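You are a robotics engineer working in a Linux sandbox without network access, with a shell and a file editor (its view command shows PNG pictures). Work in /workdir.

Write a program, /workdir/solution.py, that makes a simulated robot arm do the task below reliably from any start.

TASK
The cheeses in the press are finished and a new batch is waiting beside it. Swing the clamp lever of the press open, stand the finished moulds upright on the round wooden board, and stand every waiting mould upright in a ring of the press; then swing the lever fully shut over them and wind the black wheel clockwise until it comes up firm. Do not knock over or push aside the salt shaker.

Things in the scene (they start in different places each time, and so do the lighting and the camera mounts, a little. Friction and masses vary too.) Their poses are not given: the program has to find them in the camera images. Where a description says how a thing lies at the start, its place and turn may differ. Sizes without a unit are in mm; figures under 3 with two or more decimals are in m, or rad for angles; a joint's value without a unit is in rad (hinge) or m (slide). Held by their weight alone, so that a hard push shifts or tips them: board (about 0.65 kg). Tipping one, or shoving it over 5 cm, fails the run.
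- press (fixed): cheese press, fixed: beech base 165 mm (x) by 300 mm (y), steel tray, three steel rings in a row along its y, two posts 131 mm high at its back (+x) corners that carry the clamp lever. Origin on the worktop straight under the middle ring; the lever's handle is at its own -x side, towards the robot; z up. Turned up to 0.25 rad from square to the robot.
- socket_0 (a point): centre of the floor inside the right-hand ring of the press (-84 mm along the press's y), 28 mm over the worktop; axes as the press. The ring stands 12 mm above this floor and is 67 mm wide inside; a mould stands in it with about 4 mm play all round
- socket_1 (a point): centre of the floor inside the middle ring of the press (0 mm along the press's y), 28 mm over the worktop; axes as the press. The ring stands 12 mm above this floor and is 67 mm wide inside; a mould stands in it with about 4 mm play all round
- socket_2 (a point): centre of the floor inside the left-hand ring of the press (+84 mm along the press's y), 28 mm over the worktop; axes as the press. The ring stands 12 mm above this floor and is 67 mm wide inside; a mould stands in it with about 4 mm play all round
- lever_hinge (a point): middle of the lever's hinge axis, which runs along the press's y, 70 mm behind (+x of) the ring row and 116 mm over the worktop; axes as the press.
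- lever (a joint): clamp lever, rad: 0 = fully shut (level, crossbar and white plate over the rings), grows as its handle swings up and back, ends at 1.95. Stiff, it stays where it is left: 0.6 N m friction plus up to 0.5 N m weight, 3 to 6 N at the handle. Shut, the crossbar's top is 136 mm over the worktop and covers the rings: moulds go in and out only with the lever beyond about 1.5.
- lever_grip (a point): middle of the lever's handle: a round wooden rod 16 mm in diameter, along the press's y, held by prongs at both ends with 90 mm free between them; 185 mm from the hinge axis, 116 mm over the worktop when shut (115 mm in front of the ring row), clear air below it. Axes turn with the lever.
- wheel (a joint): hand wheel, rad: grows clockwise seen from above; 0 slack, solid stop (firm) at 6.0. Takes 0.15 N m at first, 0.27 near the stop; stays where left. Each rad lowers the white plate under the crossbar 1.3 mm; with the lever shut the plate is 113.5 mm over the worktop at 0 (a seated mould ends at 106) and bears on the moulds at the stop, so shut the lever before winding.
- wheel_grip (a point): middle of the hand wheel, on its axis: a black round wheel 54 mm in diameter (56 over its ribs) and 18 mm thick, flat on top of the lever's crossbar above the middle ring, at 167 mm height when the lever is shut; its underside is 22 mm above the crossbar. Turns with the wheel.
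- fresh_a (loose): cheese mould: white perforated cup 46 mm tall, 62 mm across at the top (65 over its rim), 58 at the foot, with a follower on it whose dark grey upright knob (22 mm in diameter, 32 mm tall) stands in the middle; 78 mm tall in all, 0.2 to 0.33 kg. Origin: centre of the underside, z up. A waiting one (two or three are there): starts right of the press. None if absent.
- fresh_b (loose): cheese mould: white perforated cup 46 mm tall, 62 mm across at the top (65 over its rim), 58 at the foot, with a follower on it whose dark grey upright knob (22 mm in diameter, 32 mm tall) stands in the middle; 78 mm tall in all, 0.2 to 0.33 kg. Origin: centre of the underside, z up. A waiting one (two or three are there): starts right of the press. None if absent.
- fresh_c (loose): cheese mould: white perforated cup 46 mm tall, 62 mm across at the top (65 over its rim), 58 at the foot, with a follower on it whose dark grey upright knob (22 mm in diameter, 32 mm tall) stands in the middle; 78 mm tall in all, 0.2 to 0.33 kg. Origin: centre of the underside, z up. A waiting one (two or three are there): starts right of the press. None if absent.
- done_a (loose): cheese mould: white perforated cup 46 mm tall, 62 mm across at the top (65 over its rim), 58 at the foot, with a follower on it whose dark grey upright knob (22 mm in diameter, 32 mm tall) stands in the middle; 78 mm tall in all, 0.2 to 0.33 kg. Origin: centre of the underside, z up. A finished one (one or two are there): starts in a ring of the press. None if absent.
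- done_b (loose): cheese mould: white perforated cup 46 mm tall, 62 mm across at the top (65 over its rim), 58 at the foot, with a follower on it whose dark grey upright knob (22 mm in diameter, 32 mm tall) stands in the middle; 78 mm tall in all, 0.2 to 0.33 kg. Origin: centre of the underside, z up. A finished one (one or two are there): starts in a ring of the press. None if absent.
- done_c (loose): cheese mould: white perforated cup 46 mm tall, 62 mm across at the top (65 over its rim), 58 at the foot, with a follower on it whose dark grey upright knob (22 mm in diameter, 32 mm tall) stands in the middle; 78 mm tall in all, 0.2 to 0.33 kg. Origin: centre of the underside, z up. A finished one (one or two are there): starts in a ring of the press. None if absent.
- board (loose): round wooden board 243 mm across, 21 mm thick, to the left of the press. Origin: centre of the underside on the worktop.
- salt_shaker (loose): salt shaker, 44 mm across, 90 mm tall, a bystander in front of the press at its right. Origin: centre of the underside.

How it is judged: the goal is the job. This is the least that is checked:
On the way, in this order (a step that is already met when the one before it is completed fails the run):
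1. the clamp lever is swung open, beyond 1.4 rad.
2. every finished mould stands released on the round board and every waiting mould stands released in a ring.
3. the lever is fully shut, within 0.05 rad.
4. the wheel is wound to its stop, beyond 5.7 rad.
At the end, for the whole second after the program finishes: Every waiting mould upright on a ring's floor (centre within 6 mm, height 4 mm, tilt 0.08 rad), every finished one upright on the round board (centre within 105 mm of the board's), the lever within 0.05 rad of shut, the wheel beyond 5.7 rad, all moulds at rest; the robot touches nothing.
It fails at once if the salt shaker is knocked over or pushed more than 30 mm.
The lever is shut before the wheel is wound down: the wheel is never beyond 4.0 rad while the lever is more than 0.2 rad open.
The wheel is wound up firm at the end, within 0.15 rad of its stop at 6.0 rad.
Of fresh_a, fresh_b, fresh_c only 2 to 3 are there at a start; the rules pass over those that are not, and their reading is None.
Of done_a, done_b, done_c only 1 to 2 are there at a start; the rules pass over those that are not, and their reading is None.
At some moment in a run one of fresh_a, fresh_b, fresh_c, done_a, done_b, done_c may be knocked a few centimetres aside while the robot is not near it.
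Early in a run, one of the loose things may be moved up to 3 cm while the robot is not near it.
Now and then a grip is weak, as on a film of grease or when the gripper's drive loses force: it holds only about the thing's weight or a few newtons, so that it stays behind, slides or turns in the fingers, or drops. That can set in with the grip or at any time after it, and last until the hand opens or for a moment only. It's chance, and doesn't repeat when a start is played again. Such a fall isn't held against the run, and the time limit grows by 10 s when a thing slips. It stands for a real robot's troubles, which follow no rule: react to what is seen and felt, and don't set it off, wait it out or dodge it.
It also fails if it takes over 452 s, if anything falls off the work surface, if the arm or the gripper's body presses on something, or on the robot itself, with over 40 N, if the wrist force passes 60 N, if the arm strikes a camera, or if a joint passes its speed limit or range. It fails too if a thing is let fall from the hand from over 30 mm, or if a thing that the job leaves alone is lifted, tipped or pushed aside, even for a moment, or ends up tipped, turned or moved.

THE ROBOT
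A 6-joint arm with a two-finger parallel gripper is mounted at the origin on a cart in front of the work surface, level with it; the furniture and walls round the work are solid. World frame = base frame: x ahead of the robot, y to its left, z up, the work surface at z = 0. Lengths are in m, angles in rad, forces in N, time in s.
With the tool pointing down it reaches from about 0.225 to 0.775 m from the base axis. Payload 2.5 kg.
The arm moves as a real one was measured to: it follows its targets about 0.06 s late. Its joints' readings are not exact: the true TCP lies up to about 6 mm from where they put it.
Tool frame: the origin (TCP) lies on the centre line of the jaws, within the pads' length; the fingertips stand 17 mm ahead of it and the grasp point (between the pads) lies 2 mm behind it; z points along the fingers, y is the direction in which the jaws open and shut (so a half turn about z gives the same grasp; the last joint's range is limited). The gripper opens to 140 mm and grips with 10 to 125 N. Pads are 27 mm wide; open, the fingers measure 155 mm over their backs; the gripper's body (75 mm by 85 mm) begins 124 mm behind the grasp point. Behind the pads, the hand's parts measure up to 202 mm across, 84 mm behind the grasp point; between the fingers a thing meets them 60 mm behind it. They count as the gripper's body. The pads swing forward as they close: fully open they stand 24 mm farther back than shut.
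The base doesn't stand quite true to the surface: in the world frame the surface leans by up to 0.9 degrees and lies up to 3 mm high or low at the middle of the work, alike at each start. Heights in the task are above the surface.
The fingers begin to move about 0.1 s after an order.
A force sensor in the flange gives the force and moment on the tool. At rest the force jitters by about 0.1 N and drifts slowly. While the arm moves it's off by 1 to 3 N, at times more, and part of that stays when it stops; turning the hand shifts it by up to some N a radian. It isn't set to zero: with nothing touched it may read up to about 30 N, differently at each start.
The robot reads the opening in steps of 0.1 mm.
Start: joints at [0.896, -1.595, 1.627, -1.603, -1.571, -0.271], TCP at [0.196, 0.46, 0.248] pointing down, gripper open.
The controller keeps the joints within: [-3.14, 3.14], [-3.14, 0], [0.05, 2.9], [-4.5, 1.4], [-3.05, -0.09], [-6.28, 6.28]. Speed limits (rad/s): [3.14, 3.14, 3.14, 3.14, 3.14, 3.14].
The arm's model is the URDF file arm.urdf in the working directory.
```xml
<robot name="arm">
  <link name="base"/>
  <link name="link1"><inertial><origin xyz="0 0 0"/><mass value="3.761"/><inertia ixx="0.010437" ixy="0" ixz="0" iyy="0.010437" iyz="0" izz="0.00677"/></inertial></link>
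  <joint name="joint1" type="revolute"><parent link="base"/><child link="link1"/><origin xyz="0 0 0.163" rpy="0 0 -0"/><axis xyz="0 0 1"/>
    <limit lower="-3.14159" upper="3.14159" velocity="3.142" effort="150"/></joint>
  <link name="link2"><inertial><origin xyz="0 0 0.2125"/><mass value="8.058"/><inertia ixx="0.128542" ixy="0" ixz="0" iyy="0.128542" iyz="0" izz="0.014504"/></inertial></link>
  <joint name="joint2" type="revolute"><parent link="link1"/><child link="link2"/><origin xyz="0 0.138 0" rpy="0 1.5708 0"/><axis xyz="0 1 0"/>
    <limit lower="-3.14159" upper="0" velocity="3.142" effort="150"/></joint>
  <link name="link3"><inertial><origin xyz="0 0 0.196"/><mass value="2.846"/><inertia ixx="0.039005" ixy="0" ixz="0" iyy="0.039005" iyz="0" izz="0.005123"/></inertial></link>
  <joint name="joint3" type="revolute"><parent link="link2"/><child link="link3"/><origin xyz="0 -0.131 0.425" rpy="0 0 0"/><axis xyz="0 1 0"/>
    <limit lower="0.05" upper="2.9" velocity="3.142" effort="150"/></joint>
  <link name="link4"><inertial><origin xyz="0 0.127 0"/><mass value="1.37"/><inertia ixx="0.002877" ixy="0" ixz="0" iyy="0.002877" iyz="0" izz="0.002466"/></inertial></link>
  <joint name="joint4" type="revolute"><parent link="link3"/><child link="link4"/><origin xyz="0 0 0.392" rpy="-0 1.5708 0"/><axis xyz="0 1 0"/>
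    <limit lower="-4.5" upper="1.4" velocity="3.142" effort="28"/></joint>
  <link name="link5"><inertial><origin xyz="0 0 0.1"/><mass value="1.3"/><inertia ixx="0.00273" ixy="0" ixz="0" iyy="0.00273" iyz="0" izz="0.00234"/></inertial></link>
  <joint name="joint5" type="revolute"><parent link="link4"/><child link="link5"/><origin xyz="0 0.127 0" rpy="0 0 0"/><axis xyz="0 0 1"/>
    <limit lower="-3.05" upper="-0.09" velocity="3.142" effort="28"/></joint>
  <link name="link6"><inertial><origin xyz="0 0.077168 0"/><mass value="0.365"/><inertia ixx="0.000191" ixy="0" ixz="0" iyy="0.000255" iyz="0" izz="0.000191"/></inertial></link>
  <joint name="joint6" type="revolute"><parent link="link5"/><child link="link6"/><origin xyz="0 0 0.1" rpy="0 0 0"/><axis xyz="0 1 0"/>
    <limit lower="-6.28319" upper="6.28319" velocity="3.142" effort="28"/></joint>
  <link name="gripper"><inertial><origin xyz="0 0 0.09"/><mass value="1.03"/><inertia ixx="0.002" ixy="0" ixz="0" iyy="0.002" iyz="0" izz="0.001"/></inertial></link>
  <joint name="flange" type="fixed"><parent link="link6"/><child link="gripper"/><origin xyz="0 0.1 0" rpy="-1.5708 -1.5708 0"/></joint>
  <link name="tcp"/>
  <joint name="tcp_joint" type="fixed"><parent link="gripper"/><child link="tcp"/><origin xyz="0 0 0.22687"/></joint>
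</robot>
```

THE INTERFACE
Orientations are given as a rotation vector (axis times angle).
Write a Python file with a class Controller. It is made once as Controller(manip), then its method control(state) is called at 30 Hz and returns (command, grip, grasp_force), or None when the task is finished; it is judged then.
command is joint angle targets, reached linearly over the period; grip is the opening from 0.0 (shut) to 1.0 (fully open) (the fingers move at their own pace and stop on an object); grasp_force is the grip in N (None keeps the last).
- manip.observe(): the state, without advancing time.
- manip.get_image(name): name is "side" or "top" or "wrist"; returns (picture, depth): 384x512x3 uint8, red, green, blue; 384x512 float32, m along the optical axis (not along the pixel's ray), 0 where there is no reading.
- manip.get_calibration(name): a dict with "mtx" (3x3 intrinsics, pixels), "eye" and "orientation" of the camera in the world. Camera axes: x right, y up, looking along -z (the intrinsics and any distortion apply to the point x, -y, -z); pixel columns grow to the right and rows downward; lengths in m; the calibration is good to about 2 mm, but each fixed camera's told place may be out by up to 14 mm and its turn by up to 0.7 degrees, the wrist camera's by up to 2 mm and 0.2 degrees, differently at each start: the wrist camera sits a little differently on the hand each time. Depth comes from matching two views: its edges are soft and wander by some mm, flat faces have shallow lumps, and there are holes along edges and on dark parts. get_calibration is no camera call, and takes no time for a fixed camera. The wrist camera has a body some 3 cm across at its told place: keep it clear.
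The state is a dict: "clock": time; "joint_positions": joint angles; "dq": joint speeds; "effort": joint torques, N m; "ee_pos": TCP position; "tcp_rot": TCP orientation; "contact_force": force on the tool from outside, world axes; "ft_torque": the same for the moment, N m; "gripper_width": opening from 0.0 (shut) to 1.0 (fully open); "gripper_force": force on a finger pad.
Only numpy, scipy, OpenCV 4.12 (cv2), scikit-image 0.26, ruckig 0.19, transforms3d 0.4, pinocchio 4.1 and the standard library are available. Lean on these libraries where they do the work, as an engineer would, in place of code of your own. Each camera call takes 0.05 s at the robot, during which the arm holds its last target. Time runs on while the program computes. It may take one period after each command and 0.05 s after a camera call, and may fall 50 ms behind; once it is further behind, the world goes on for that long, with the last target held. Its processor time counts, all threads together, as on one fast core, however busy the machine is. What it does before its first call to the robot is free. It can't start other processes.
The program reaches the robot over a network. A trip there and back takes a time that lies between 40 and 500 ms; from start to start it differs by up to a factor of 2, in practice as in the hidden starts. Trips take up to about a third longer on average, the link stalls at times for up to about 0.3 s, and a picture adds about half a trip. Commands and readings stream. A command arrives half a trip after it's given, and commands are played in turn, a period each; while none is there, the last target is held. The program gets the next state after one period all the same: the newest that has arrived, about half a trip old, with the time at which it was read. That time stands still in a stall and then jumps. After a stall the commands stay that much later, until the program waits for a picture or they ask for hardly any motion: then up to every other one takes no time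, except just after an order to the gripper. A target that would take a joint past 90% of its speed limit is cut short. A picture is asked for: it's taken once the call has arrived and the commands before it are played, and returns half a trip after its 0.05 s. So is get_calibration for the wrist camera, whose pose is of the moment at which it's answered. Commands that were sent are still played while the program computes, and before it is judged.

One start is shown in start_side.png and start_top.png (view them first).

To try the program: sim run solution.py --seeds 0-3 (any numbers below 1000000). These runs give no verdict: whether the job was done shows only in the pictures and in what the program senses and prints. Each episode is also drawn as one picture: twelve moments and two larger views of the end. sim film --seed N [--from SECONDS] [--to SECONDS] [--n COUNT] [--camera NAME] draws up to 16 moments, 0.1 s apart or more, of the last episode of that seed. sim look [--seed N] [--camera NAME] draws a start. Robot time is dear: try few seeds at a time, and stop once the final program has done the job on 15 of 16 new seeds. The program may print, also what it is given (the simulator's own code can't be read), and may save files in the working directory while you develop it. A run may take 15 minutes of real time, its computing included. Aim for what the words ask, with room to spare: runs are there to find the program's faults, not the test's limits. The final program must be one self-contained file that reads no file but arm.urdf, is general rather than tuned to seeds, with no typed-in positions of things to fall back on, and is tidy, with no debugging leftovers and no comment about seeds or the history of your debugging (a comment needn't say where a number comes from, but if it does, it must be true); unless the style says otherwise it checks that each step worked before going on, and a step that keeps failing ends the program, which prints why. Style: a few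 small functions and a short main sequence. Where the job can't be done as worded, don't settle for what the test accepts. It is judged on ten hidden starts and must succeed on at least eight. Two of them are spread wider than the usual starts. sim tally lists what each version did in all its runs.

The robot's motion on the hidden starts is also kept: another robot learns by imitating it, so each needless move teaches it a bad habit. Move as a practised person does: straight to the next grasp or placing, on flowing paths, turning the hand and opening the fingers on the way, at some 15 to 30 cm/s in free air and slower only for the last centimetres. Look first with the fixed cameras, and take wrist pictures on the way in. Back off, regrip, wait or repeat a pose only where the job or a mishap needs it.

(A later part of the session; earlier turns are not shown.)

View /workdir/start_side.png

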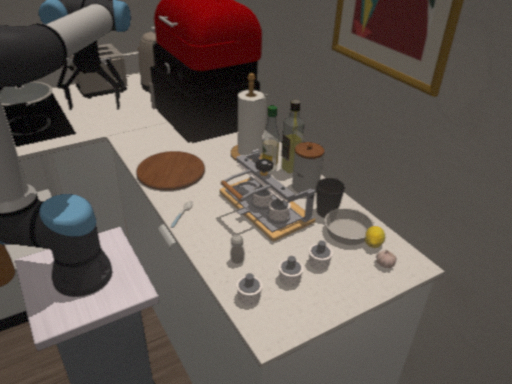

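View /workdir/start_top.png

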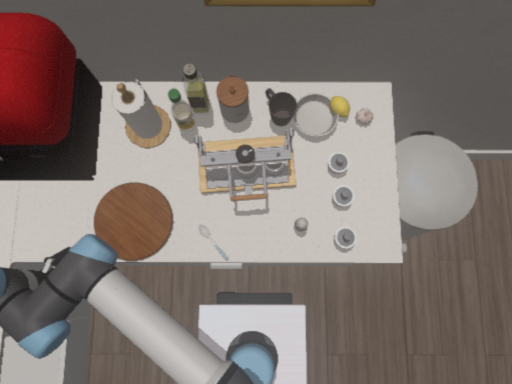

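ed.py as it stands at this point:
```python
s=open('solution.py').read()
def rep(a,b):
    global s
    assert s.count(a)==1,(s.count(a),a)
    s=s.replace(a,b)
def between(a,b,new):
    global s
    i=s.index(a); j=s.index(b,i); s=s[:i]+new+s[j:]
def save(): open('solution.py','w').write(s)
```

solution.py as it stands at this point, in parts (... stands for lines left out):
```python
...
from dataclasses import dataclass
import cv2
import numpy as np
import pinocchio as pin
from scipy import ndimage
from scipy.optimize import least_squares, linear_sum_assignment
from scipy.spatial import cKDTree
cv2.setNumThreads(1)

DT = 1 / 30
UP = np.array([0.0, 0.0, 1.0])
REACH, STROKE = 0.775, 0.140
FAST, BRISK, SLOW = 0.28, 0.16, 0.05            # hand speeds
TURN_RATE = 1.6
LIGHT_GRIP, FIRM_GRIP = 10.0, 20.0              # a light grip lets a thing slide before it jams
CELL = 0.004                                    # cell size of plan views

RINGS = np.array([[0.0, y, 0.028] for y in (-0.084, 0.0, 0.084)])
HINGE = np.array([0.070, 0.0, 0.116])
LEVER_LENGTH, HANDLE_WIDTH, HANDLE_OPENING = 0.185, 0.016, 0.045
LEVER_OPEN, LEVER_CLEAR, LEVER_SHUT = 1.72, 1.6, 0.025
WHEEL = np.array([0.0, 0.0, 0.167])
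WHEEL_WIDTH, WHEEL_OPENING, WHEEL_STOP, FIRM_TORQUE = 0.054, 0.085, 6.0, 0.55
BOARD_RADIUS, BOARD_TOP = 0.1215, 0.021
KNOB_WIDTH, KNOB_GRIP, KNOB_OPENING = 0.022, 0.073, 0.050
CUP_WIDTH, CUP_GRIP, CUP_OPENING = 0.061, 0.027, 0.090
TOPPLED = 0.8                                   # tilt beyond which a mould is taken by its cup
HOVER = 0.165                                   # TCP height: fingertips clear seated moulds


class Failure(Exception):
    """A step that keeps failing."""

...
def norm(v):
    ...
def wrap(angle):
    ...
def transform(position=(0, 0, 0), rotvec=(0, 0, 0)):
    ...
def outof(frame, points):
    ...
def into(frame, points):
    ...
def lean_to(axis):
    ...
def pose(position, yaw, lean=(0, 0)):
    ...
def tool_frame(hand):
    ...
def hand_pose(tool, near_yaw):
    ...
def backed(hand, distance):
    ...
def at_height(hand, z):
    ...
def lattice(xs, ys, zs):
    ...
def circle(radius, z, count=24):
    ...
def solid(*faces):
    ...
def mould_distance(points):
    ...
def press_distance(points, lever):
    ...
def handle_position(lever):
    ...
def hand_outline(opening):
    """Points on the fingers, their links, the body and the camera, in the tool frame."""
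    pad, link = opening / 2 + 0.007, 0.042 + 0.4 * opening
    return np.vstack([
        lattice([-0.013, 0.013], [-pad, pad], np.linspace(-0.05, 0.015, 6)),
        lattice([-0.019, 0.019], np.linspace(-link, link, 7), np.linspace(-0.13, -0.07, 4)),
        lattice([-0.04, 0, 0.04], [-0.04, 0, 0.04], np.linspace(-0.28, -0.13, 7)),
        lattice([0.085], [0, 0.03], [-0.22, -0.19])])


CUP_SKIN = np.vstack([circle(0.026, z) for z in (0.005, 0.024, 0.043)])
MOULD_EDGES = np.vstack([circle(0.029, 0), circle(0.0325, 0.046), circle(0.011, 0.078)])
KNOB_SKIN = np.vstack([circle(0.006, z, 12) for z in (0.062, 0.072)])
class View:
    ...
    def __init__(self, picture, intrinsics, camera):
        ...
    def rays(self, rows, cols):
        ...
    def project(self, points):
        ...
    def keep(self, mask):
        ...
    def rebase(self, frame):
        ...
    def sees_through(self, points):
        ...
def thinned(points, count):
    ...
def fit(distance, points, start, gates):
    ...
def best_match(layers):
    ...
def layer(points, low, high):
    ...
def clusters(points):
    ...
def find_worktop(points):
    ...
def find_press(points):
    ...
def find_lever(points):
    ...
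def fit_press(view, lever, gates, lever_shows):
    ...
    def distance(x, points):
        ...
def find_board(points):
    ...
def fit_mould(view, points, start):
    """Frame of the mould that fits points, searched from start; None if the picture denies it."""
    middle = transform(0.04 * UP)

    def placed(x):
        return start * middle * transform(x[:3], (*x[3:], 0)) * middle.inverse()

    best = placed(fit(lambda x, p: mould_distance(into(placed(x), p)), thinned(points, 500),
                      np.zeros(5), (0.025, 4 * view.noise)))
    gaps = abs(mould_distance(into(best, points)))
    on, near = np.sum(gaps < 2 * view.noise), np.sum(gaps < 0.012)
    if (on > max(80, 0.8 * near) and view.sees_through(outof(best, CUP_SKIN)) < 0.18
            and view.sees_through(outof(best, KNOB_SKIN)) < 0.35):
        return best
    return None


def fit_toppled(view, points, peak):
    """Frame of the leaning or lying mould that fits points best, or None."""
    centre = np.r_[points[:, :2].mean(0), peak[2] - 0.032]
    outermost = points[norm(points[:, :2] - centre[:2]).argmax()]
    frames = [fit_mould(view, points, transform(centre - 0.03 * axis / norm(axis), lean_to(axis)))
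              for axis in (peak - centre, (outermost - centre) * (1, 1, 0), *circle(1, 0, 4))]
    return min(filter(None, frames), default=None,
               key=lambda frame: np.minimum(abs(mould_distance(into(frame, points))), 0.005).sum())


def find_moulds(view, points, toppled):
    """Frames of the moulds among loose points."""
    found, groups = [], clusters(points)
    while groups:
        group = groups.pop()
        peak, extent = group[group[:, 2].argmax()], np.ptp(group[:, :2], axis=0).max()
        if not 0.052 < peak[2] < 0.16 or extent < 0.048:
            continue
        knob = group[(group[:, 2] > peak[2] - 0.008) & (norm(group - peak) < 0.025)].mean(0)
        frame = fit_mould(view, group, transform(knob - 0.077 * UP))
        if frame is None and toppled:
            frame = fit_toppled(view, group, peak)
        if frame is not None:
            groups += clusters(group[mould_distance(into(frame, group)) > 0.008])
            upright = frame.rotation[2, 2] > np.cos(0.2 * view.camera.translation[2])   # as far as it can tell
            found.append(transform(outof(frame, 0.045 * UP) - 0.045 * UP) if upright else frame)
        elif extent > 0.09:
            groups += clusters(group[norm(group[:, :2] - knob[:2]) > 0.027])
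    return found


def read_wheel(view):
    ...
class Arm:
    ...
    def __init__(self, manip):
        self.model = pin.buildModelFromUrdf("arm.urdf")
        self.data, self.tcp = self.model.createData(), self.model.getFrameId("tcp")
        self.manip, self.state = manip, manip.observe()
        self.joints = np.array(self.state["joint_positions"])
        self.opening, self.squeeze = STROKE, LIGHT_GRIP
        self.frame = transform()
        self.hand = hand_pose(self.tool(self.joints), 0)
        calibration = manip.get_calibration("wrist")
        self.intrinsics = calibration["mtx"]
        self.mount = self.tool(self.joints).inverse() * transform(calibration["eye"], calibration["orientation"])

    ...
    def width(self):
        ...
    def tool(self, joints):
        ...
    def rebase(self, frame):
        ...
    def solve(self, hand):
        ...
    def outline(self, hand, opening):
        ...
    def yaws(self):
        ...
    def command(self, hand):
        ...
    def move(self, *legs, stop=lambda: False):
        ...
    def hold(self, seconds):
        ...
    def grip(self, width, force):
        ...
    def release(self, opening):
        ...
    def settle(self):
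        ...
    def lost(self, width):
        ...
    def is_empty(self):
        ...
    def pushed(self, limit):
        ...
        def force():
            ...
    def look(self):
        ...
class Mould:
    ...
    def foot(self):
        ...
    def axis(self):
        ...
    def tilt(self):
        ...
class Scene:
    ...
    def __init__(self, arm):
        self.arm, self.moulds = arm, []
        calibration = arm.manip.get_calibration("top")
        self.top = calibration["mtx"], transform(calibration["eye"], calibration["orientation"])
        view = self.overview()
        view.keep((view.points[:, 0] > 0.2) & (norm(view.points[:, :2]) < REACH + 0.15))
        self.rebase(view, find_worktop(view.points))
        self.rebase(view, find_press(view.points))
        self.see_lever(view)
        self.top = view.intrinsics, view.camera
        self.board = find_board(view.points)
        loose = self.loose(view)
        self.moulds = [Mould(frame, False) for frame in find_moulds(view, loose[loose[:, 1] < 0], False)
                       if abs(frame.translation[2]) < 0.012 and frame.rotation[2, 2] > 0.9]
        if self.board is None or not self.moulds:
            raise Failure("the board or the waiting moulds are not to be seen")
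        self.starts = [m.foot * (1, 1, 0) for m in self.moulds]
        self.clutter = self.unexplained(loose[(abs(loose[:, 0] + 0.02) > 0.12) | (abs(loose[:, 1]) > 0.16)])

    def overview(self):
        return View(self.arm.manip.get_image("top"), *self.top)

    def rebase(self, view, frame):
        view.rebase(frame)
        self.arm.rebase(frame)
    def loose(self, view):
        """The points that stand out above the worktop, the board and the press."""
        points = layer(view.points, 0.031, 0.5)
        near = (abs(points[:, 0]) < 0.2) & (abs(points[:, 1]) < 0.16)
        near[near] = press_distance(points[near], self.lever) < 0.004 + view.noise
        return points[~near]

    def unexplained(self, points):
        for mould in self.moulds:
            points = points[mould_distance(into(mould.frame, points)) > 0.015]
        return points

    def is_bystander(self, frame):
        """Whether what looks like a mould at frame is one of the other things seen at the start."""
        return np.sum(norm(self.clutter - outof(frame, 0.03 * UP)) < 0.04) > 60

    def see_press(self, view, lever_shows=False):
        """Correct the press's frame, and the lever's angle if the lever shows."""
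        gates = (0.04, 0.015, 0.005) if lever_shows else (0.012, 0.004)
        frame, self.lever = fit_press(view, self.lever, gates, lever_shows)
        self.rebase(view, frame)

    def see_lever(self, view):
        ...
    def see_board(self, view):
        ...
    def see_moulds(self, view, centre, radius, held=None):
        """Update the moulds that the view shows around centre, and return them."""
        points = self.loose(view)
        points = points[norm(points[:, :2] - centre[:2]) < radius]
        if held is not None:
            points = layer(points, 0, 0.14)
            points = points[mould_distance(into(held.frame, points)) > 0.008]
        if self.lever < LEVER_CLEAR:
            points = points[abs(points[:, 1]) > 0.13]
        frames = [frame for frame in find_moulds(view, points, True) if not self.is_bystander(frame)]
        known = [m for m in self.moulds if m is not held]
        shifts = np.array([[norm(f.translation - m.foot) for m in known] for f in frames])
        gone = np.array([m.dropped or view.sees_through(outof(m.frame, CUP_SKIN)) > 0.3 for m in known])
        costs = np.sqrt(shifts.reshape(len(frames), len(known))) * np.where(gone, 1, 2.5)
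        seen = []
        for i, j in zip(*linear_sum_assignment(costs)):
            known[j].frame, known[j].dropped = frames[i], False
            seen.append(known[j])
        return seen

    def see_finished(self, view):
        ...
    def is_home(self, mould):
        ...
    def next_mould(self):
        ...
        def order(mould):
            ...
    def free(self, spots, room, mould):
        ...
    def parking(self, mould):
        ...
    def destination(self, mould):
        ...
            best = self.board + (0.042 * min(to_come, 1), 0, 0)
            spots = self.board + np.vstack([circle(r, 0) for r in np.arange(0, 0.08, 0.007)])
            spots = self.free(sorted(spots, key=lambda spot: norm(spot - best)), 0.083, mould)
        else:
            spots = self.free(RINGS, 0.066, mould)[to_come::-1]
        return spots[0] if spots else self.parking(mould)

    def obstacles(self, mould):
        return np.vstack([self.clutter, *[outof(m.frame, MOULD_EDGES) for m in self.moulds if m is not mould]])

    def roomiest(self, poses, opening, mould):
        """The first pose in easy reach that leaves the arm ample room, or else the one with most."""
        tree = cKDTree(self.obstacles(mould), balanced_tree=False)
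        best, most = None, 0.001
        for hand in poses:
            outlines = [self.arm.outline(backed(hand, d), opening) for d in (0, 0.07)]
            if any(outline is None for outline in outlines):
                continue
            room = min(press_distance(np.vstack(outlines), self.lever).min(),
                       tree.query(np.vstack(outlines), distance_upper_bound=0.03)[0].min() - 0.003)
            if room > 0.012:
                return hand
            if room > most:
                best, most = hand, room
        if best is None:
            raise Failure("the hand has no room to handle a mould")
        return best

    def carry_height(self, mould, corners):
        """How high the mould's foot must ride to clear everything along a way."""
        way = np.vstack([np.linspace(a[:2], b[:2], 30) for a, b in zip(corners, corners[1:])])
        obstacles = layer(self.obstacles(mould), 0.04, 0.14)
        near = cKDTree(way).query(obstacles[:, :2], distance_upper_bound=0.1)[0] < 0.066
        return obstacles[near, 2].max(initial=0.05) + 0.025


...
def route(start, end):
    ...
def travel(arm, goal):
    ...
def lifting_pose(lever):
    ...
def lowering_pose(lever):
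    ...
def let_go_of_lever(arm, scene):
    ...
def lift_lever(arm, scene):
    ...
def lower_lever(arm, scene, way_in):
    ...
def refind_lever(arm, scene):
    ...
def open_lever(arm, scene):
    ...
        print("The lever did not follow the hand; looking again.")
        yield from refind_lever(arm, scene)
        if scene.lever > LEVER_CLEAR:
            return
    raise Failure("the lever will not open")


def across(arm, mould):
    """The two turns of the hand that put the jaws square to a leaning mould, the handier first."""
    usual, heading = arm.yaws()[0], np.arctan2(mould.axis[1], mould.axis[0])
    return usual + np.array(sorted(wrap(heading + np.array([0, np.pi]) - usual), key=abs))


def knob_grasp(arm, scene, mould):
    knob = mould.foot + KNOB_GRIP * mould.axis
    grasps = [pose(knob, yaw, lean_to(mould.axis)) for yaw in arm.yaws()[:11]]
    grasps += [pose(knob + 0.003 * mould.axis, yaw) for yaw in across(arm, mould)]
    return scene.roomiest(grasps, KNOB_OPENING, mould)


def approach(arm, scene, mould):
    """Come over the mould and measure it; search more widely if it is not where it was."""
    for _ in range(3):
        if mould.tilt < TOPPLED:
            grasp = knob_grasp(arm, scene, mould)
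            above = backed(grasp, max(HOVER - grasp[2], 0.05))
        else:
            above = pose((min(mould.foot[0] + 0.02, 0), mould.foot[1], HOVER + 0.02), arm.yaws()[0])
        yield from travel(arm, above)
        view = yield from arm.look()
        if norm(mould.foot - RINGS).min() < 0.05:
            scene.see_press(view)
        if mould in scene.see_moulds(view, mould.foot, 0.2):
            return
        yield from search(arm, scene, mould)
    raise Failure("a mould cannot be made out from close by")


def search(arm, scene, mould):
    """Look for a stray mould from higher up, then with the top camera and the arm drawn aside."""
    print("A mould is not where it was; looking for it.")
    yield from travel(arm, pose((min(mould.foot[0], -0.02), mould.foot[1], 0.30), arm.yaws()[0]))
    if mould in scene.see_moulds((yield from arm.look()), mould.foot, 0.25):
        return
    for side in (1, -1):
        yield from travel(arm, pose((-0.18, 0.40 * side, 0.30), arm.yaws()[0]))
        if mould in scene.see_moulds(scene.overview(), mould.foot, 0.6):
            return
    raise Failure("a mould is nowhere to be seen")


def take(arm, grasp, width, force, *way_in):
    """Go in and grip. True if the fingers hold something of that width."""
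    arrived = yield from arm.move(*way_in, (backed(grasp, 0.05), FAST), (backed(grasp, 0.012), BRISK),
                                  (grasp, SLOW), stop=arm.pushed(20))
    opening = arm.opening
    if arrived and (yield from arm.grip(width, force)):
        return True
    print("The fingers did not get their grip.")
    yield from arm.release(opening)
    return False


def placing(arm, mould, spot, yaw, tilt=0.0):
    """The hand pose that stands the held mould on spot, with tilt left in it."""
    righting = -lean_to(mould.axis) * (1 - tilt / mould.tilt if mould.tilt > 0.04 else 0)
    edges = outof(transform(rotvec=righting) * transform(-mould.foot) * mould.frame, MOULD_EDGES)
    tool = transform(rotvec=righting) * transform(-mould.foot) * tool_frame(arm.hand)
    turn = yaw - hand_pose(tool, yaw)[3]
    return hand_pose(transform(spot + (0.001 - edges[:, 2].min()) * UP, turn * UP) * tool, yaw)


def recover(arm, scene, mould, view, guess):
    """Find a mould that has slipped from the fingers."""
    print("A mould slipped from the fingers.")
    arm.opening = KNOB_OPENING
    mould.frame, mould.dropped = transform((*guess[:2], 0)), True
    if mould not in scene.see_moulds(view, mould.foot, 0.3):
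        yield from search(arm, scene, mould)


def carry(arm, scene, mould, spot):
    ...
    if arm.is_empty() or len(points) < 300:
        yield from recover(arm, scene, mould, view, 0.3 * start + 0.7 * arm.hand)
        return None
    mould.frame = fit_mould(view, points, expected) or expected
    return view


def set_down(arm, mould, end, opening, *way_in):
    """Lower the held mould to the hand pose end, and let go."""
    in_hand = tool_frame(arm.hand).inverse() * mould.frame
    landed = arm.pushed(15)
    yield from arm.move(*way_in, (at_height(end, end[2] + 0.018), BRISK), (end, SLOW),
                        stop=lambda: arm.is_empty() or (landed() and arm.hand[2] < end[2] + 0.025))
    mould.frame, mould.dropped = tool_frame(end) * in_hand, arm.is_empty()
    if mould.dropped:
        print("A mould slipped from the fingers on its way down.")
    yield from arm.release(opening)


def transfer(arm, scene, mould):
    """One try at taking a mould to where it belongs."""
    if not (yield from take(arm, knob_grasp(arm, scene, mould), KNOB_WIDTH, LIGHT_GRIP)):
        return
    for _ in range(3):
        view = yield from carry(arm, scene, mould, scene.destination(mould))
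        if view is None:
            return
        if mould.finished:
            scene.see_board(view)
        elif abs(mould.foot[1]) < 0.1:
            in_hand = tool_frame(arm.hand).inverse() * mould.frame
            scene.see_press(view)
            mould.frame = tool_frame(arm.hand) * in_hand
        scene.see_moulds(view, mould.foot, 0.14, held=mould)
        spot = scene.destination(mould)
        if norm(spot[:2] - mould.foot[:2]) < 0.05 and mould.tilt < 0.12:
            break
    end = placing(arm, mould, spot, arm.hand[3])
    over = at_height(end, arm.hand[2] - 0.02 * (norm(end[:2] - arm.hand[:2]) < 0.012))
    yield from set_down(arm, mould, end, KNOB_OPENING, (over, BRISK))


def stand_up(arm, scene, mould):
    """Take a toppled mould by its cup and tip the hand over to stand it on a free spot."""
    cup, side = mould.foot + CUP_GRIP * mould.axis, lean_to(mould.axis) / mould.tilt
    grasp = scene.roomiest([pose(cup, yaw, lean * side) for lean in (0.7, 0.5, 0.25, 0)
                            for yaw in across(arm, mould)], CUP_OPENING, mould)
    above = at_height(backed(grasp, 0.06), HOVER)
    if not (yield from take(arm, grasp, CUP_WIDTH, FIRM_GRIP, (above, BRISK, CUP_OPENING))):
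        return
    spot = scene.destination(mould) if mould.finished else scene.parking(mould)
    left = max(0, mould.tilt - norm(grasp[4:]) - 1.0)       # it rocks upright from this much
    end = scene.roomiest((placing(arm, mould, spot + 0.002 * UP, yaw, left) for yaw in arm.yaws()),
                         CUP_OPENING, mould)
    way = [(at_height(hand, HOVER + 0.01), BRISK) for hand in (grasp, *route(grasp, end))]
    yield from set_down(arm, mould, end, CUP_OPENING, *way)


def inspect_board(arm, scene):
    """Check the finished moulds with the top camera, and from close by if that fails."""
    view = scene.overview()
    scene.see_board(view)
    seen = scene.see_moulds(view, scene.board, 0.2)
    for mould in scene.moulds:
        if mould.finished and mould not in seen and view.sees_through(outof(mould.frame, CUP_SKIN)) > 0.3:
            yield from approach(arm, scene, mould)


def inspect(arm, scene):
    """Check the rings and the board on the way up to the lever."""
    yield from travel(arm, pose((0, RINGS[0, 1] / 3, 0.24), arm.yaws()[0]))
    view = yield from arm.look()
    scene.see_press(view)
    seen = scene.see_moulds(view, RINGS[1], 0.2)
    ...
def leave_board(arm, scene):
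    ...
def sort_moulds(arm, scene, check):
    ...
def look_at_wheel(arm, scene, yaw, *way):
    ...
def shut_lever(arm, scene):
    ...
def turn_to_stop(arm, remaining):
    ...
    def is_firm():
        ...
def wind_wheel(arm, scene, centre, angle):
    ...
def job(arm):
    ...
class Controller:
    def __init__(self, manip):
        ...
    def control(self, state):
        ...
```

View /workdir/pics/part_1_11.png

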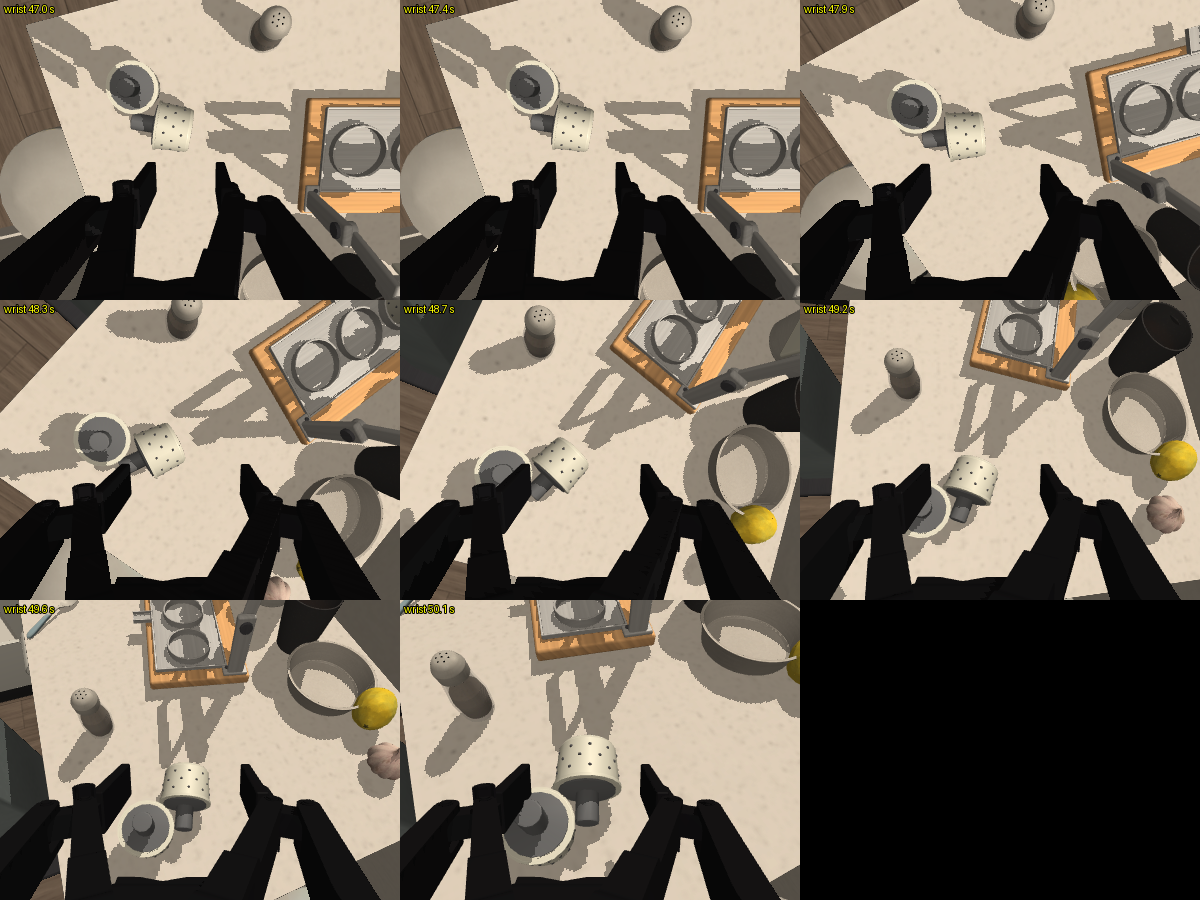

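```bash
cd /workdir; python - <<'E'
from ed import *
rep("CUP_WIDTH, CUP_GRIP, CUP_OPENING = 0.061, 0.027, 0.090\n","NARROW_OPENING = 0.038                          # the fingers stay within a mould's outline\n")
rep("TOPPLED = 0.8                                   # tilt beyond which a mould is taken by its cup","TOPPLED = 0.3                                   # tilt beyond which a mould is first stood up")
rep("LIGHT_GRIP, FIRM_GRIP = 10.0, 20.0              # a light grip lets a thing slide before it jams","LIGHT_GRIP = 10.0                               # lets a thing slide in the fingers before it jams\nWHEEL_GRIP, RIGHTING_GRIP = 20.0, 35.0")
between("    def roomiest","    def carry_height",'''    def room(self, hand, opening, mould):
        """The least gap between the arm and anything but mould; negative if the pose is no good."""
        points = self.arm.outline(hand, opening)
        if points is None:
            return -1
        return min(points[:, 2].min(), press_distance(points, self.lever).min(),
                   solid(norm(points[:, :2] - self.board[:2]) - BOARD_RADIUS, points[:, 2] - BOARD_TOP).min(),
                   self.clutter.query(points, distance_upper_bound=0.03)[0].min() - 0.007,
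                   *[mould_distance(into(m.frame, points)).min() for m in self.moulds if m is not mould])

    def roomiest(self, poses, opening, mould, sweep=lambda hand: [backed(hand, 0.07)]):
        """The first pose with ample room, there and in its sweep, or else the one with most."""
        best, most = None, 0.002
        for hand in poses:
            room = self.room(hand, opening, mould)
            if room > most:
                room = min(room, *[self.room(passed, opening, mould) for passed in sweep(hand)])
            if room > 0.009:
                return hand
            if room > most:
                best, most = hand, room
        if best is None:
            raise Failure("the hand has no room to handle a mould")
        return best

''')
between("    def obstacles","    def room(","")
rep('''        obstacles = layer(self.obstacles(mould), 0.04, 0.14)
''','''        obstacles = np.vstack([layer(self.clutter.data, 0.04, 0.14),
                               *[outof(m.frame, MOULD_EDGES) for m in self.moulds if m is not mould]])
''')
between("        self.clutter = self.unex","    def overview",'''        other = (abs(loose[:, 0] + 0.02) > 0.12) | (abs(loose[:, 1]) > 0.17)
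        other &= norm(loose[:, None, :2] - np.array(self.starts)[:, :2]).min(1) > 0.05
        self.clutter = cKDTree(loose[other])
        self.clutter_plan = cKDTree(layer(loose[other], 0.04, 0.18)[:, :2])

''')
between("    def unexplained","    def see_press","")
rep('''        frames = [frame for frame in find_moulds(view, points, True) if not self.is_bystander(frame)]
''','''        points = points[self.clutter_plan.query(points[:, :2], distance_upper_bound=0.01)[0] > 0.01]
        frames = [frame for frame in find_moulds(view, points, True)
                  if self.clutter_plan.query(outof(frame, 0.03 * UP)[:2])[0] > 0.012]
''')
rep('''        points = self.loose(view)
        points = points[norm(points[:, :2] - centre[:2]) < radius]
        if held is not None:
            points = layer(points, 0, 0.14)
''','''        points = layer(self.loose(view), 0, 0.15)
        points = points[norm(points[:, :2] - centre[:2]) < radius]
        if held is not None:
''')
rep("if not 0.052 < peak[2] < 0.16 or extent","if peak[2] < 0.052 or extent")
rep("max(80, 0.8 * near)","max(80, 0.75 * near)")
rep('''    centre = np.r_[points[:, :2].mean(0), peak[2] - 0.032]
''','''    points = points[norm(points[:, :2] - peak[:2]) < 0.065]
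    centre = np.r_[points[:, :2].mean(0), peak[2] - 0.032]
''')
rep("(0.025, 4 * view.noise))","(0.02, 4 * view.noise, 2.5 * view.noise))")
between("def across","def take",'''def knob_grasp(arm, scene, mould):
    """The grasp from above on a mould that stands more or less upright."""
    knob = mould.foot + KNOB_GRIP * mould.axis
    return scene.roomiest([pose(knob, yaw, share * lean_to(mould.axis))
                           for share in (1, 0) for yaw in arm.yaws()[:11]], KNOB_OPENING, mould)


def crosswise_grasps(arm, mould):
    """Grasps across a toppled mould's knob; those first that leave the least leaning to do."""
    usual, ranked = arm.yaws()[0], []
    for lean in (np.zeros(3), *circle(0.35, 0, 12), *circle(0.7, 0, 12)):
        axis = pin.exp3(-lean) @ mould.axis
        slant = np.arccos(axis[2])
        for turn in wrap(np.arctan2(axis[1], axis[0]) + np.array([0, np.pi]) - usual):
            grasp = backed(pose(mould.foot + 0.069 * mould.axis, usual + turn, lean), 0.007)
            ranked.append((slant + 0.5 * norm(lean) + 0.1 * abs(turn), grasp))
    return [grasp for _, grasp in sorted(ranked, key=lambda entry: entry[0])]


def approach(arm, scene, mould):
    """Come over the mould and measure it; search more widely if it is not where it was."""
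    for _ in range(6):
        before = mould.foot
        if mould.tilt < TOPPLED and not mould.dropped:
            grasp = knob_grasp(arm, scene, mould)
            above = backed(grasp, max(HOVER - grasp[2], 0.05))
        else:
            above = pose((min(before[0] + 0.02, 0), before[1], HOVER + 0.05), arm.yaws()[0])
        yield from travel(arm, above)
        view = yield from arm.look()
        if norm(before - RINGS).min() < 0.05:
            scene.see_press(view)
        if mould not in scene.see_moulds(view, before, 0.2):
            yield from search(arm, scene, mould)
        elif mould.tilt < TOPPLED or norm(mould.foot - before) < 0.004:     # not rolling any more
            return
    raise Failure("a mould cannot be made out from close by")


def search(arm, scene, mould):
    """Look for a stray mould from higher up, then with the top camera and the arm drawn aside."""
    print("A mould is not where it was; looking for it.")
    yaw = arm.yaws()[0]
    yield from travel(arm, pose((min(mould.foot[0] + 0.06, 0), np.clip(mould.foot[1], -0.4, 0.22), 0.30), yaw))
    if mould in scene.see_moulds((yield from arm.look()), mould.foot, 0.3):
        return
    for side in np.copysign(1, mould.foot[1]) * np.array([-1, 1]):
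        yield from travel(arm, pose(into(arm.frame, arm.aside * (1, side, 1)), yaw))
        if mould in scene.see_moulds(scene.overview(), mould.foot, 0.6):
            return
    raise Failure("a mould is nowhere to be seen")


''')
rep("        calibration = manip.get_calibration(\"wrist\")","        self.aside = self.hand[:3].copy()       # it starts out of the top camera's way\n        calibration = manip.get_calibration(\"wrist\")")
between("def placing","def recover",'''def placing(arm, mould, spot, yaw, axis=None):
    """The hand pose that puts the held mould on spot, with its own axis or the given one upright."""
    righting = -lean_to(mould.axis if axis is None else axis)
    righted = transform(rotvec=righting * (norm(righting) > 0.04)) * transform(-mould.foot)
    lowest = outof(righted * mould.frame, MOULD_EDGES)[:, 2].min()
    tool = righted * tool_frame(arm.hand)
    turn = yaw - hand_pose(tool, yaw)[3]
    return hand_pose(transform(spot + (0.001 - lowest) * UP, turn * UP) * tool, yaw)


''')
between("def stand_up","def inspect_board",'''def stand_up(arm, scene, mould):
    """Take a toppled mould across its knob and tip the hand over to stand it on a free spot."""
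    def raised(hand):
        return at_height(backed(hand, 0.05), HOVER + 0.04)

    def way_to(hand):
        return [raised(arm.hand), *route(raised(arm.hand), raised(hand))]

    def sweep(hand):
        way = [*way_to(hand), backed(hand, 0.03)]
        return np.vstack([np.linspace(a, b, 4)[1:] for a, b in zip(way, way[1:])])

    grasp = scene.roomiest(crosswise_grasps(arm, mould), NARROW_OPENING, mould, sweep)
    way_in = [(hand, FAST, NARROW_OPENING) for hand in way_to(grasp)[1:]]
    if not (yield from take(arm, grasp, KNOB_WIDTH, RIGHTING_GRIP, *way_in)):
        return
    back = -tool_frame(grasp).rotation[:, 2]
    pivot = np.cross(mould.axis, back)
    left = max(0, np.arccos(mould.axis @ back) - 1.05)      # the mould rocks upright from this much
    axis = pin.exp3(left * pivot / max(norm(pivot), 1e-9)) @ mould.axis
    spot = (scene.destination(mould) if mould.finished else scene.parking(mould)) + 0.003 * UP
    end = scene.roomiest((placing(arm, mould, spot, yaw, axis) for yaw in arm.yaws()), KNOB_OPENING, mould, sweep)
    lift = at_height(grasp, grasp[2] + 0.04)
    yield from set_down(arm, mould, end, *[(hand, BRISK) for hand in (lift, *way_to(end), at_height(end, 0.16))])


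''')
rep("def set_down(arm, mould, end, opening, *way_in)","def set_down(arm, mould, end, *way_in)")
rep("on its way down.\")\n    yield from arm.release(opening)","on its way down.\")\n    yield from arm.release(KNOB_OPENING)")
rep("end, KNOB_OPENING, (over, BRISK))","end, (over, BRISK))")
rep("lattice([-0.013, 0.013], [-pad, pad], np.linspace(-0.05, 0.015, 6))","lattice([-0.013, 0, 0.013], [-pad, pad], np.linspace(-0.05, 0.016, 7))")
rep('''    if not (yield from take(arm, knob_grasp(arm, scene, mould), KNOB_WIDTH, LIGHT_GRIP)):''','''    grasp = knob_grasp(arm, scene, mould)
    moved = norm(grasp[:2] - arm.hand[:2]) > 0.03
    way_in = [(at_height(grasp, HOVER - 0.01), FAST)] if moved else []
    if not (yield from take(arm, grasp, KNOB_WIDTH, LIGHT_GRIP, *way_in)):''')
save()
E
(cat solution.py devtail.py inj.py; echo "G['todo']={'carry':[int(_rng.integers(22,50)) if i%2==0 else -1 for i in range(4)],'turn_to_stop':[40]}") > dev.py; sim run dev.py --seeds 10-15 > o.txt;  grep -v -E " (take|approach|set_down|carry|lift_lever) dF 1?[0-9]\..*(True|tilt 0.0)|drawn|press |printed" o.txt | cut -c1-110
```

```text
seed 10: stopped at 76.08 s: the program stopped with an error, or used up its computing time (76.08 s, 1.46 s
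  peaks (forces smoothed over 0.04 s; joint_speed as a share of its limit): {'wrist_N': 35.84, 'joint_speed': 
    Traceback (most recent call last):
      File "/workdir/dev.py", line 1105, in control
        c=super().control(st)
      File "/workdir/dev.py", line 1071, in control
        return next(self.commands, None)
      File "/workdir/dev.py", line 1055, in job
        yield from wind_wheel(arm, scene, centre, angle)
      File "/workdir/dev.py", line 1080, in g
        r=yield from f(*a,**k)
          ^^^^^^^^^^^^^^^^^^^^
      File "/workdir/dev.py", line 1039, in wind_wheel
        firm = ((yield from take(arm, pose(centre + 0.004 * UP, yaw), WHEEL_WIDTH, FIRM_GRIP))
                                                                                   ^^^^^^^^^
    NameError: name 'FIRM_GRIP' is not defined
    A mould slipped from the fingers.
    A mould is not where it was; looking for it.
       INJECT carry [-0.1131  0.2268  0.1482]
     14.4- 16.5 search dF 4.0 w 50.0 lever 1.723 None [-0.0007  0.0851  0.0283] tilt 0.00 inhand [-0.0185 -0.0
       INJECT carry [-0.0553 -0.0017  0.1987]
    A mould slipped from the fingers.
    A mould is not where it was; looking for it.
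     32.7- 34.5 search dF 3.2 w 50.0 lever 1.723 None [-0.0636 -0.2162  0.0007] tilt 0.00 inhand [ 0.0341 -0.2
     65.4- 67.2 inspect dF 2.4 w 50.0 lever 1.723 None 
     67.2- 73.8 lower_lever dF 25.7 w 15.2 lever 0.000 True 
     73.8- 75.8 look_at_wheel dF 38.5 w 85.0 lever -0.000 (array([0.   , 0.   , 0.167]), np.float64(0.22689280
seed 11: stopped at 76.68 s: the program stopped with an error, or used up its computing time (76.68 s, 1.33 s
  peaks (forces smoothed over 0.04 s; joint_speed as a share of its limit): {'wrist_N': 16.55, 'joint_speed': 
    Traceback (most recent call last):
      File "/workdir/dev.py", line 1105, in control
        c=super().control(st)
      File "/workdir/dev.py", line 1071, in control
        return next(self.commands, None)
      File "/workdir/dev.py", line 1055, in job
        yield from wind_wheel(arm, scene, centre, angle)
      File "/workdir/dev.py", line 1080, in g
        r=yield from f(*a,**k)
          ^^^^^^^^^^^^^^^^^^^^
      File "/workdir/dev.py", line 1039, in wind_wheel
        firm = ((yield from take(arm, pose(centre + 0.004 * UP, yaw), WHEEL_WIDTH, FIRM_GRIP))
                                                                                   ^^^^^^^^^
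    NameError: name 'FIRM_GRIP' is not defined
       INJECT carry [-0.0501  0.0208  0.148 ]
    A mould slipped from the fingers.
     11.3- 13.7 carry dF 5.5 w 0.0 lever 1.723 None [-0.1045  0.0592  0.0289] tilt 1.52 inhand [-0.0391 -0.165
     13.7- 15.6 approach dF 4.3 w 50.0 lever 1.723 None [-0.1061  0.0584  0.0283] tilt 1.52 inhand [ 0.0216 -0
     15.6- 22.5 stand_up dF 15.4 w 19.4 lever 1.723 None [-0.1802  0.304   0.0219] tilt 0.00 inhand [-0.0522 -
       INJECT carry [-0.0178 -0.2459  0.1752]
    A mould slipped from the fingers.
     36.3- 38.9 carry dF 5.4 w 0.0 lever 1.723 None [-0.0116 -0.2586  0.0176] tilt 0.83 inhand [ 0.0099 -0.234
     38.9- 42.0 approach dF 6.7 w 50.0 lever 1.723 None [-0.0262 -0.2278  0.0266] tilt 1.51 inhand [0.0195 0.0
     42.0- 50.5 stand_up dF 12.0 w 19.4 lever 1.723 None [ 0.0952 -0.2468  0.004 ] tilt 0.00 inhand [-0.0516  
     66.9- 68.5 inspect dF 4.1 w 50.0 lever 1.723 None 
     68.5- 74.7 lower_lever dF 14.1 w 15.4 lever 0.000 True 
     74.7- 76.5 look_at_wheel dF 5.0 w 85.0 lever 0.007 (array([0.   , 0.   , 0.167]), np.float64(0.2792526803
seed 12: stopped at 87.43 s: the program stopped with an error, or used up its computing time (87.43 s, 1.16 s
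  peaks (forces smoothed over 0.04 s; joint_speed as a share of its limit): {'wrist_N': 32.85, 'joint_speed': 
    Traceback (most recent call last):
      File "/workdir/dev.py", line 1105, in control
        c=super().control(st)
      File "/workdir/dev.py", line 1071, in control
        return next(self.commands, None)
      File "/workdir/dev.py", line 1055, in job
        yield from wind_wheel(arm, scene, centre, angle)
      File "/workdir/dev.py", line 1080, in g
        r=yield from f(*a,**k)
          ^^^^^^^^^^^^^^^^^^^^
      File "/workdir/dev.py", line 1039, in wind_wheel
        firm = ((yield from take(arm, pose(centre + 0.004 * UP, yaw), WHEEL_WIDTH, FIRM_GRIP))
                                                                                   ^^^^^^^^^
    NameError: name 'FIRM_GRIP' is not defined
       INJECT carry [-0.1044  0.1484  0.148 ]
    A mould slipped from the fingers.
     11.7- 14.6 carry dF 8.1 w 0.0 lever 1.723 None [-0.1179  0.1666  0.0309] tilt 1.53 inhand [-0.0515 -0.129
     14.6- 16.6 approach dF 2.8 w 50.0 lever 1.723 None [-0.1201  0.1643  0.0299] tilt 1.52 inhand [ 0.0223 -0
     20.0- 26.1 set_down dF 15.2 w 19.3 lever 1.723 None [-0.1694  0.296   0.0417] tilt 0.76 inhand [-0.067  -
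     16.6- 26.1 stand_up dF 13.1 w 19.3 lever 1.723 None [-0.1694  0.296   0.0417] tilt 0.76 inhand [-0.067  -
       INJECT carry [ 0.0001 -0.1666  0.1735]
    A mould slipped from the fingers.
    A mould is not where it was; looking for it.
     46.5- 48.3 search dF 6.2 w 50.0 lever 1.723 None [-0.2059 -0.3026  0.0273] tilt 1.51 inhand [ 0.2059 -0.1
     43.5- 48.3 carry dF 6.7 w 50.0 lever 1.723 None [-0.2059 -0.3026  0.0273] tilt 1.51 inhand [ 0.2059 -0.18
     48.3- 51.8 approach dF 3.3 w 50.0 lever 1.723 None [-0.2219 -0.3072  0.0261] tilt 1.52 inhand [0.0211 0.0
     51.8- 59.7 stand_up dF 9.2 w 19.3 lever 1.723 None [-0.1371 -0.3424  0.004 ] tilt 0.00 inhand [ 0.0509 -0
     77.1- 78.9 inspect dF 3.7 w 50.0 lever 1.723 None 
     78.9- 85.3 lower_lever dF 34.9 w 15.2 lever 0.000 True 
     85.3- 87.2 look_at_wheel dF 32.7 w 85.0 lever 0.004 (array([-0.0005,  0.    ,  0.167 ]), np.float64(0.261
seed 13: stopped at 64.27 s: the program stopped with an error, or used up its computing time (64.27 s, 0.95 s
  peaks (forces smoothed over 0.04 s; joint_speed as a share of its limit): {'wrist_N': 33.7, 'joint_speed': 0
    Traceback (most recent call last):
      File "/workdir/dev.py", line 1105, in control
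        c=super().control(st)
      File "/workdir/dev.py", line 1071, in control
        return next(self.commands, None)
      File "/workdir/dev.py", line 1055, in job
        yield from wind_wheel(arm, scene, centre, angle)
      File "/workdir/dev.py", line 1080, in g
        r=yield from f(*a,**k)
          ^^^^^^^^^^^^^^^^^^^^
      File "/workdir/dev.py", line 1039, in wind_wheel
        firm = ((yield from take(arm, pose(centre + 0.004 * UP, yaw), WHEEL_WIDTH, FIRM_GRIP))
                                                                                   ^^^^^^^^^
    NameError: name 'FIRM_GRIP' is not defined
       INJECT carry [-0.1476  0.2194  0.148 ]
    A mould slipped from the fingers.
     12.1- 14.9 carry dF 9.1 w 0.0 lever 1.723 None [-0.1748  0.256   0.0247] tilt 0.13 inhand [-0.0085 -0.016
       INJECT carry [-0.0455 -0.2767  0.1737]
    A mould slipped from the fingers.
     30.9- 33.8 carry dF 6.8 w 0.0 lever 1.723 None [-0.039  -0.295   0.0048] tilt 0.25 inhand [ 0.039  -0.211
     33.8- 37.5 approach dF 5.9 w 50.0 lever 1.723 None [-0.0432 -0.2751  0.027 ] tilt 1.52 inhand [ 0.02   -0
     37.5- 45.4 stand_up dF 15.6 w 19.3 lever 1.723 None [-0.0627 -0.3829  0.004 ] tilt 0.00 inhand [-0.0509 -
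     53.6- 55.5 inspect dF 2.8 w 50.0 lever 1.723 None 
     55.5- 58.9 take dF 20.3 w 15.2 lever 1.723 True 
     55.5- 61.9 lower_lever dF 37.3 w 15.2 lever 0.000 True 
     61.9- 64.0 look_at_wheel dF 32.8 w 85.0 lever -0.002 (array([-0.0005, -0.0005,  0.167 ]), np.float64(1.02
seed 14: stopped at 76.79 s: the program stopped with an error, or used up its computing time (76.79 s, 1.38 s
  peaks (forces smoothed over 0.04 s; joint_speed as a share of its limit): {'wrist_N': 33.82, 'joint_speed': 
    Traceback (most recent call last):
      File "/workdir/dev.py", line 1105, in control
        c=super().control(st)
      File "/workdir/dev.py", line 1071, in control
        return next(self.commands, None)
      File "/workdir/dev.py", line 1055, in job
        yield from wind_wheel(arm, scene, centre, angle)
      File "/workdir/dev.py", line 1080, in g
        r=yield from f(*a,**k)
          ^^^^^^^^^^^^^^^^^^^^
      File "/workdir/dev.py", line 1039, in wind_wheel
        firm = ((yield from take(arm, pose(centre + 0.004 * UP, yaw), WHEEL_WIDTH, FIRM_GRIP))
                                                                                   ^^^^^^^^^
    NameError: name 'FIRM_GRIP' is not defined
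       INJECT carry [-0.0123  0.1478  0.1717]
    A mould slipped from the fingers.
     11.6- 13.9 carry dF 6.5 w 0.0 lever 1.723 None [-0.0625  0.195   0.0297] tilt 1.51 inhand [ 0.0064 -0.173
     13.9- 15.7 approach dF 2.9 w 50.0 lever 1.723 None [-0.0633  0.1961  0.0288] tilt 1.52 inhand [0.0208 0.0
     18.3- 22.2 set_down dF 9.1 w 19.4 lever 1.723 None [-0.0577  0.376   0.0342] tilt 0.40 inhand [-0.0685 -0
     15.7- 22.2 stand_up dF 8.6 w 19.4 lever 1.723 None [-0.0577  0.376   0.0342] tilt 0.40 inhand [-0.0685 -0
    A mould slipped from the fingers.
       INJECT carry [-0.0868  0.2301  0.1669]
    A mould slipped from the fingers.
     33.6- 36.5 carry dF 6.6 w 0.0 lever 1.723 None [-0.1185  0.2233  0.0303] tilt 1.52 inhand [-0.0232 -0.152
     36.5- 38.3 approach dF 6.8 w 50.0 lever 1.723 None [-0.1212  0.2216  0.0296] tilt 1.52 inhand [ 0.0227 -0
     38.3- 46.0 stand_up dF 9.3 w 19.3 lever 1.723 None [-0.1417  0.376   0.023 ] tilt 0.00 inhand [-0.0507  0
    A mould is not where it was; looking for it.
     49.4- 51.0 search dF 2.6 w 50.0 lever 1.723 None [-0.209  -0.1649 -0.001 ] tilt 0.00 inhand [0.0641 0.000
     66.7- 68.4 inspect dF 3.2 w 50.0 lever 1.723 None 
     68.4- 74.7 lower_lever dF 33.3 w 15.2 lever 0.000 True 
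     74.7- 76.6 look_at_wheel dF 35.2 w 85.0 lever 0.002 (array([0.    , 0.0005, 0.167 ]), np.float64(1.169370
seed 15: stopped at 68.78 s: the program stopped with an error, or used up its computing time (68.78 s, 1.3 s 
  peaks (forces smoothed over 0.04 s; joint_speed as a share of its limit): {'wrist_N': 37.65, 'joint_speed': 
    Traceback (most recent call last):
      File "/workdir/dev.py", line 1105, in control
        c=super().control(st)
      File "/workdir/dev.py", line 1071, in control
        return next(self.commands, None)
      File "/workdir/dev.py", line 1055, in job
        yield from wind_wheel(arm, scene, centre, angle)
      File "/workdir/dev.py", line 1080, in g
        r=yield from f(*a,**k)
          ^^^^^^^^^^^^^^^^^^^^
      File "/workdir/dev.py", line 1039, in wind_wheel
        firm = ((yield from take(arm, pose(centre + 0.004 * UP, yaw), WHEEL_WIDTH, FIRM_GRIP))
                                                                                   ^^^^^^^^^
    NameError: name 'FIRM_GRIP' is not defined
       INJECT carry [-0.1395  0.2008  0.148 ]
    A mould slipped from the fingers.
     11.4- 13.7 carry dF 5.0 w 0.0 lever 1.723 None [-0.1737  0.2664  0.0518] tilt 1.52 inhand [-0.0376  0.006
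     13.7- 15.4 approach dF 2.8 w 50.0 lever 1.723 None [-0.1755  0.2673  0.051 ] tilt 1.52 inhand [0.0218 0.0
     18.3- 22.4 set_down dF 7.4 w 19.4 lever 1.723 None [-0.2113  0.26    0.036 ] tilt 0.47 inhand [-0.0689  0
     15.4- 22.4 stand_up dF 6.8 w 19.4 lever 1.723 None [-0.2113  0.26    0.036 ] tilt 0.47 inhand [-0.0689  0
       INJECT carry [ 0.0036 -0.2146  0.1733]
    A mould slipped from the fingers.
     37.8- 40.4 carry dF 4.6 w 0.0 lever 1.723 None [-0.0079 -0.1975  0.0271] tilt 1.52 inhand [ 0.0079 -0.113
     40.4- 42.1 approach dF 6.9 w 50.0 lever 1.723 None [-0.009  -0.1982  0.0265] tilt 1.52 inhand [ 0.009  -0
     42.1- 50.9 stand_up dF 5.7 w 19.3 lever 1.723 None [ 0.0827 -0.2749  0.004 ] tilt 0.00 inhand [-0.0508 -0
     58.7- 60.4 inspect dF 3.9 w 50.0 lever 1.723 None 
     60.4- 66.7 lower_lever dF 36.9 w 15.2 lever 0.000 True 
     66.7- 68.6 look_at_wheel dF 39.3 w 85.0 lever 0.002 (array([0.0005, 0.    , 0.167 ]), np.float64(1.274090
6 run
```

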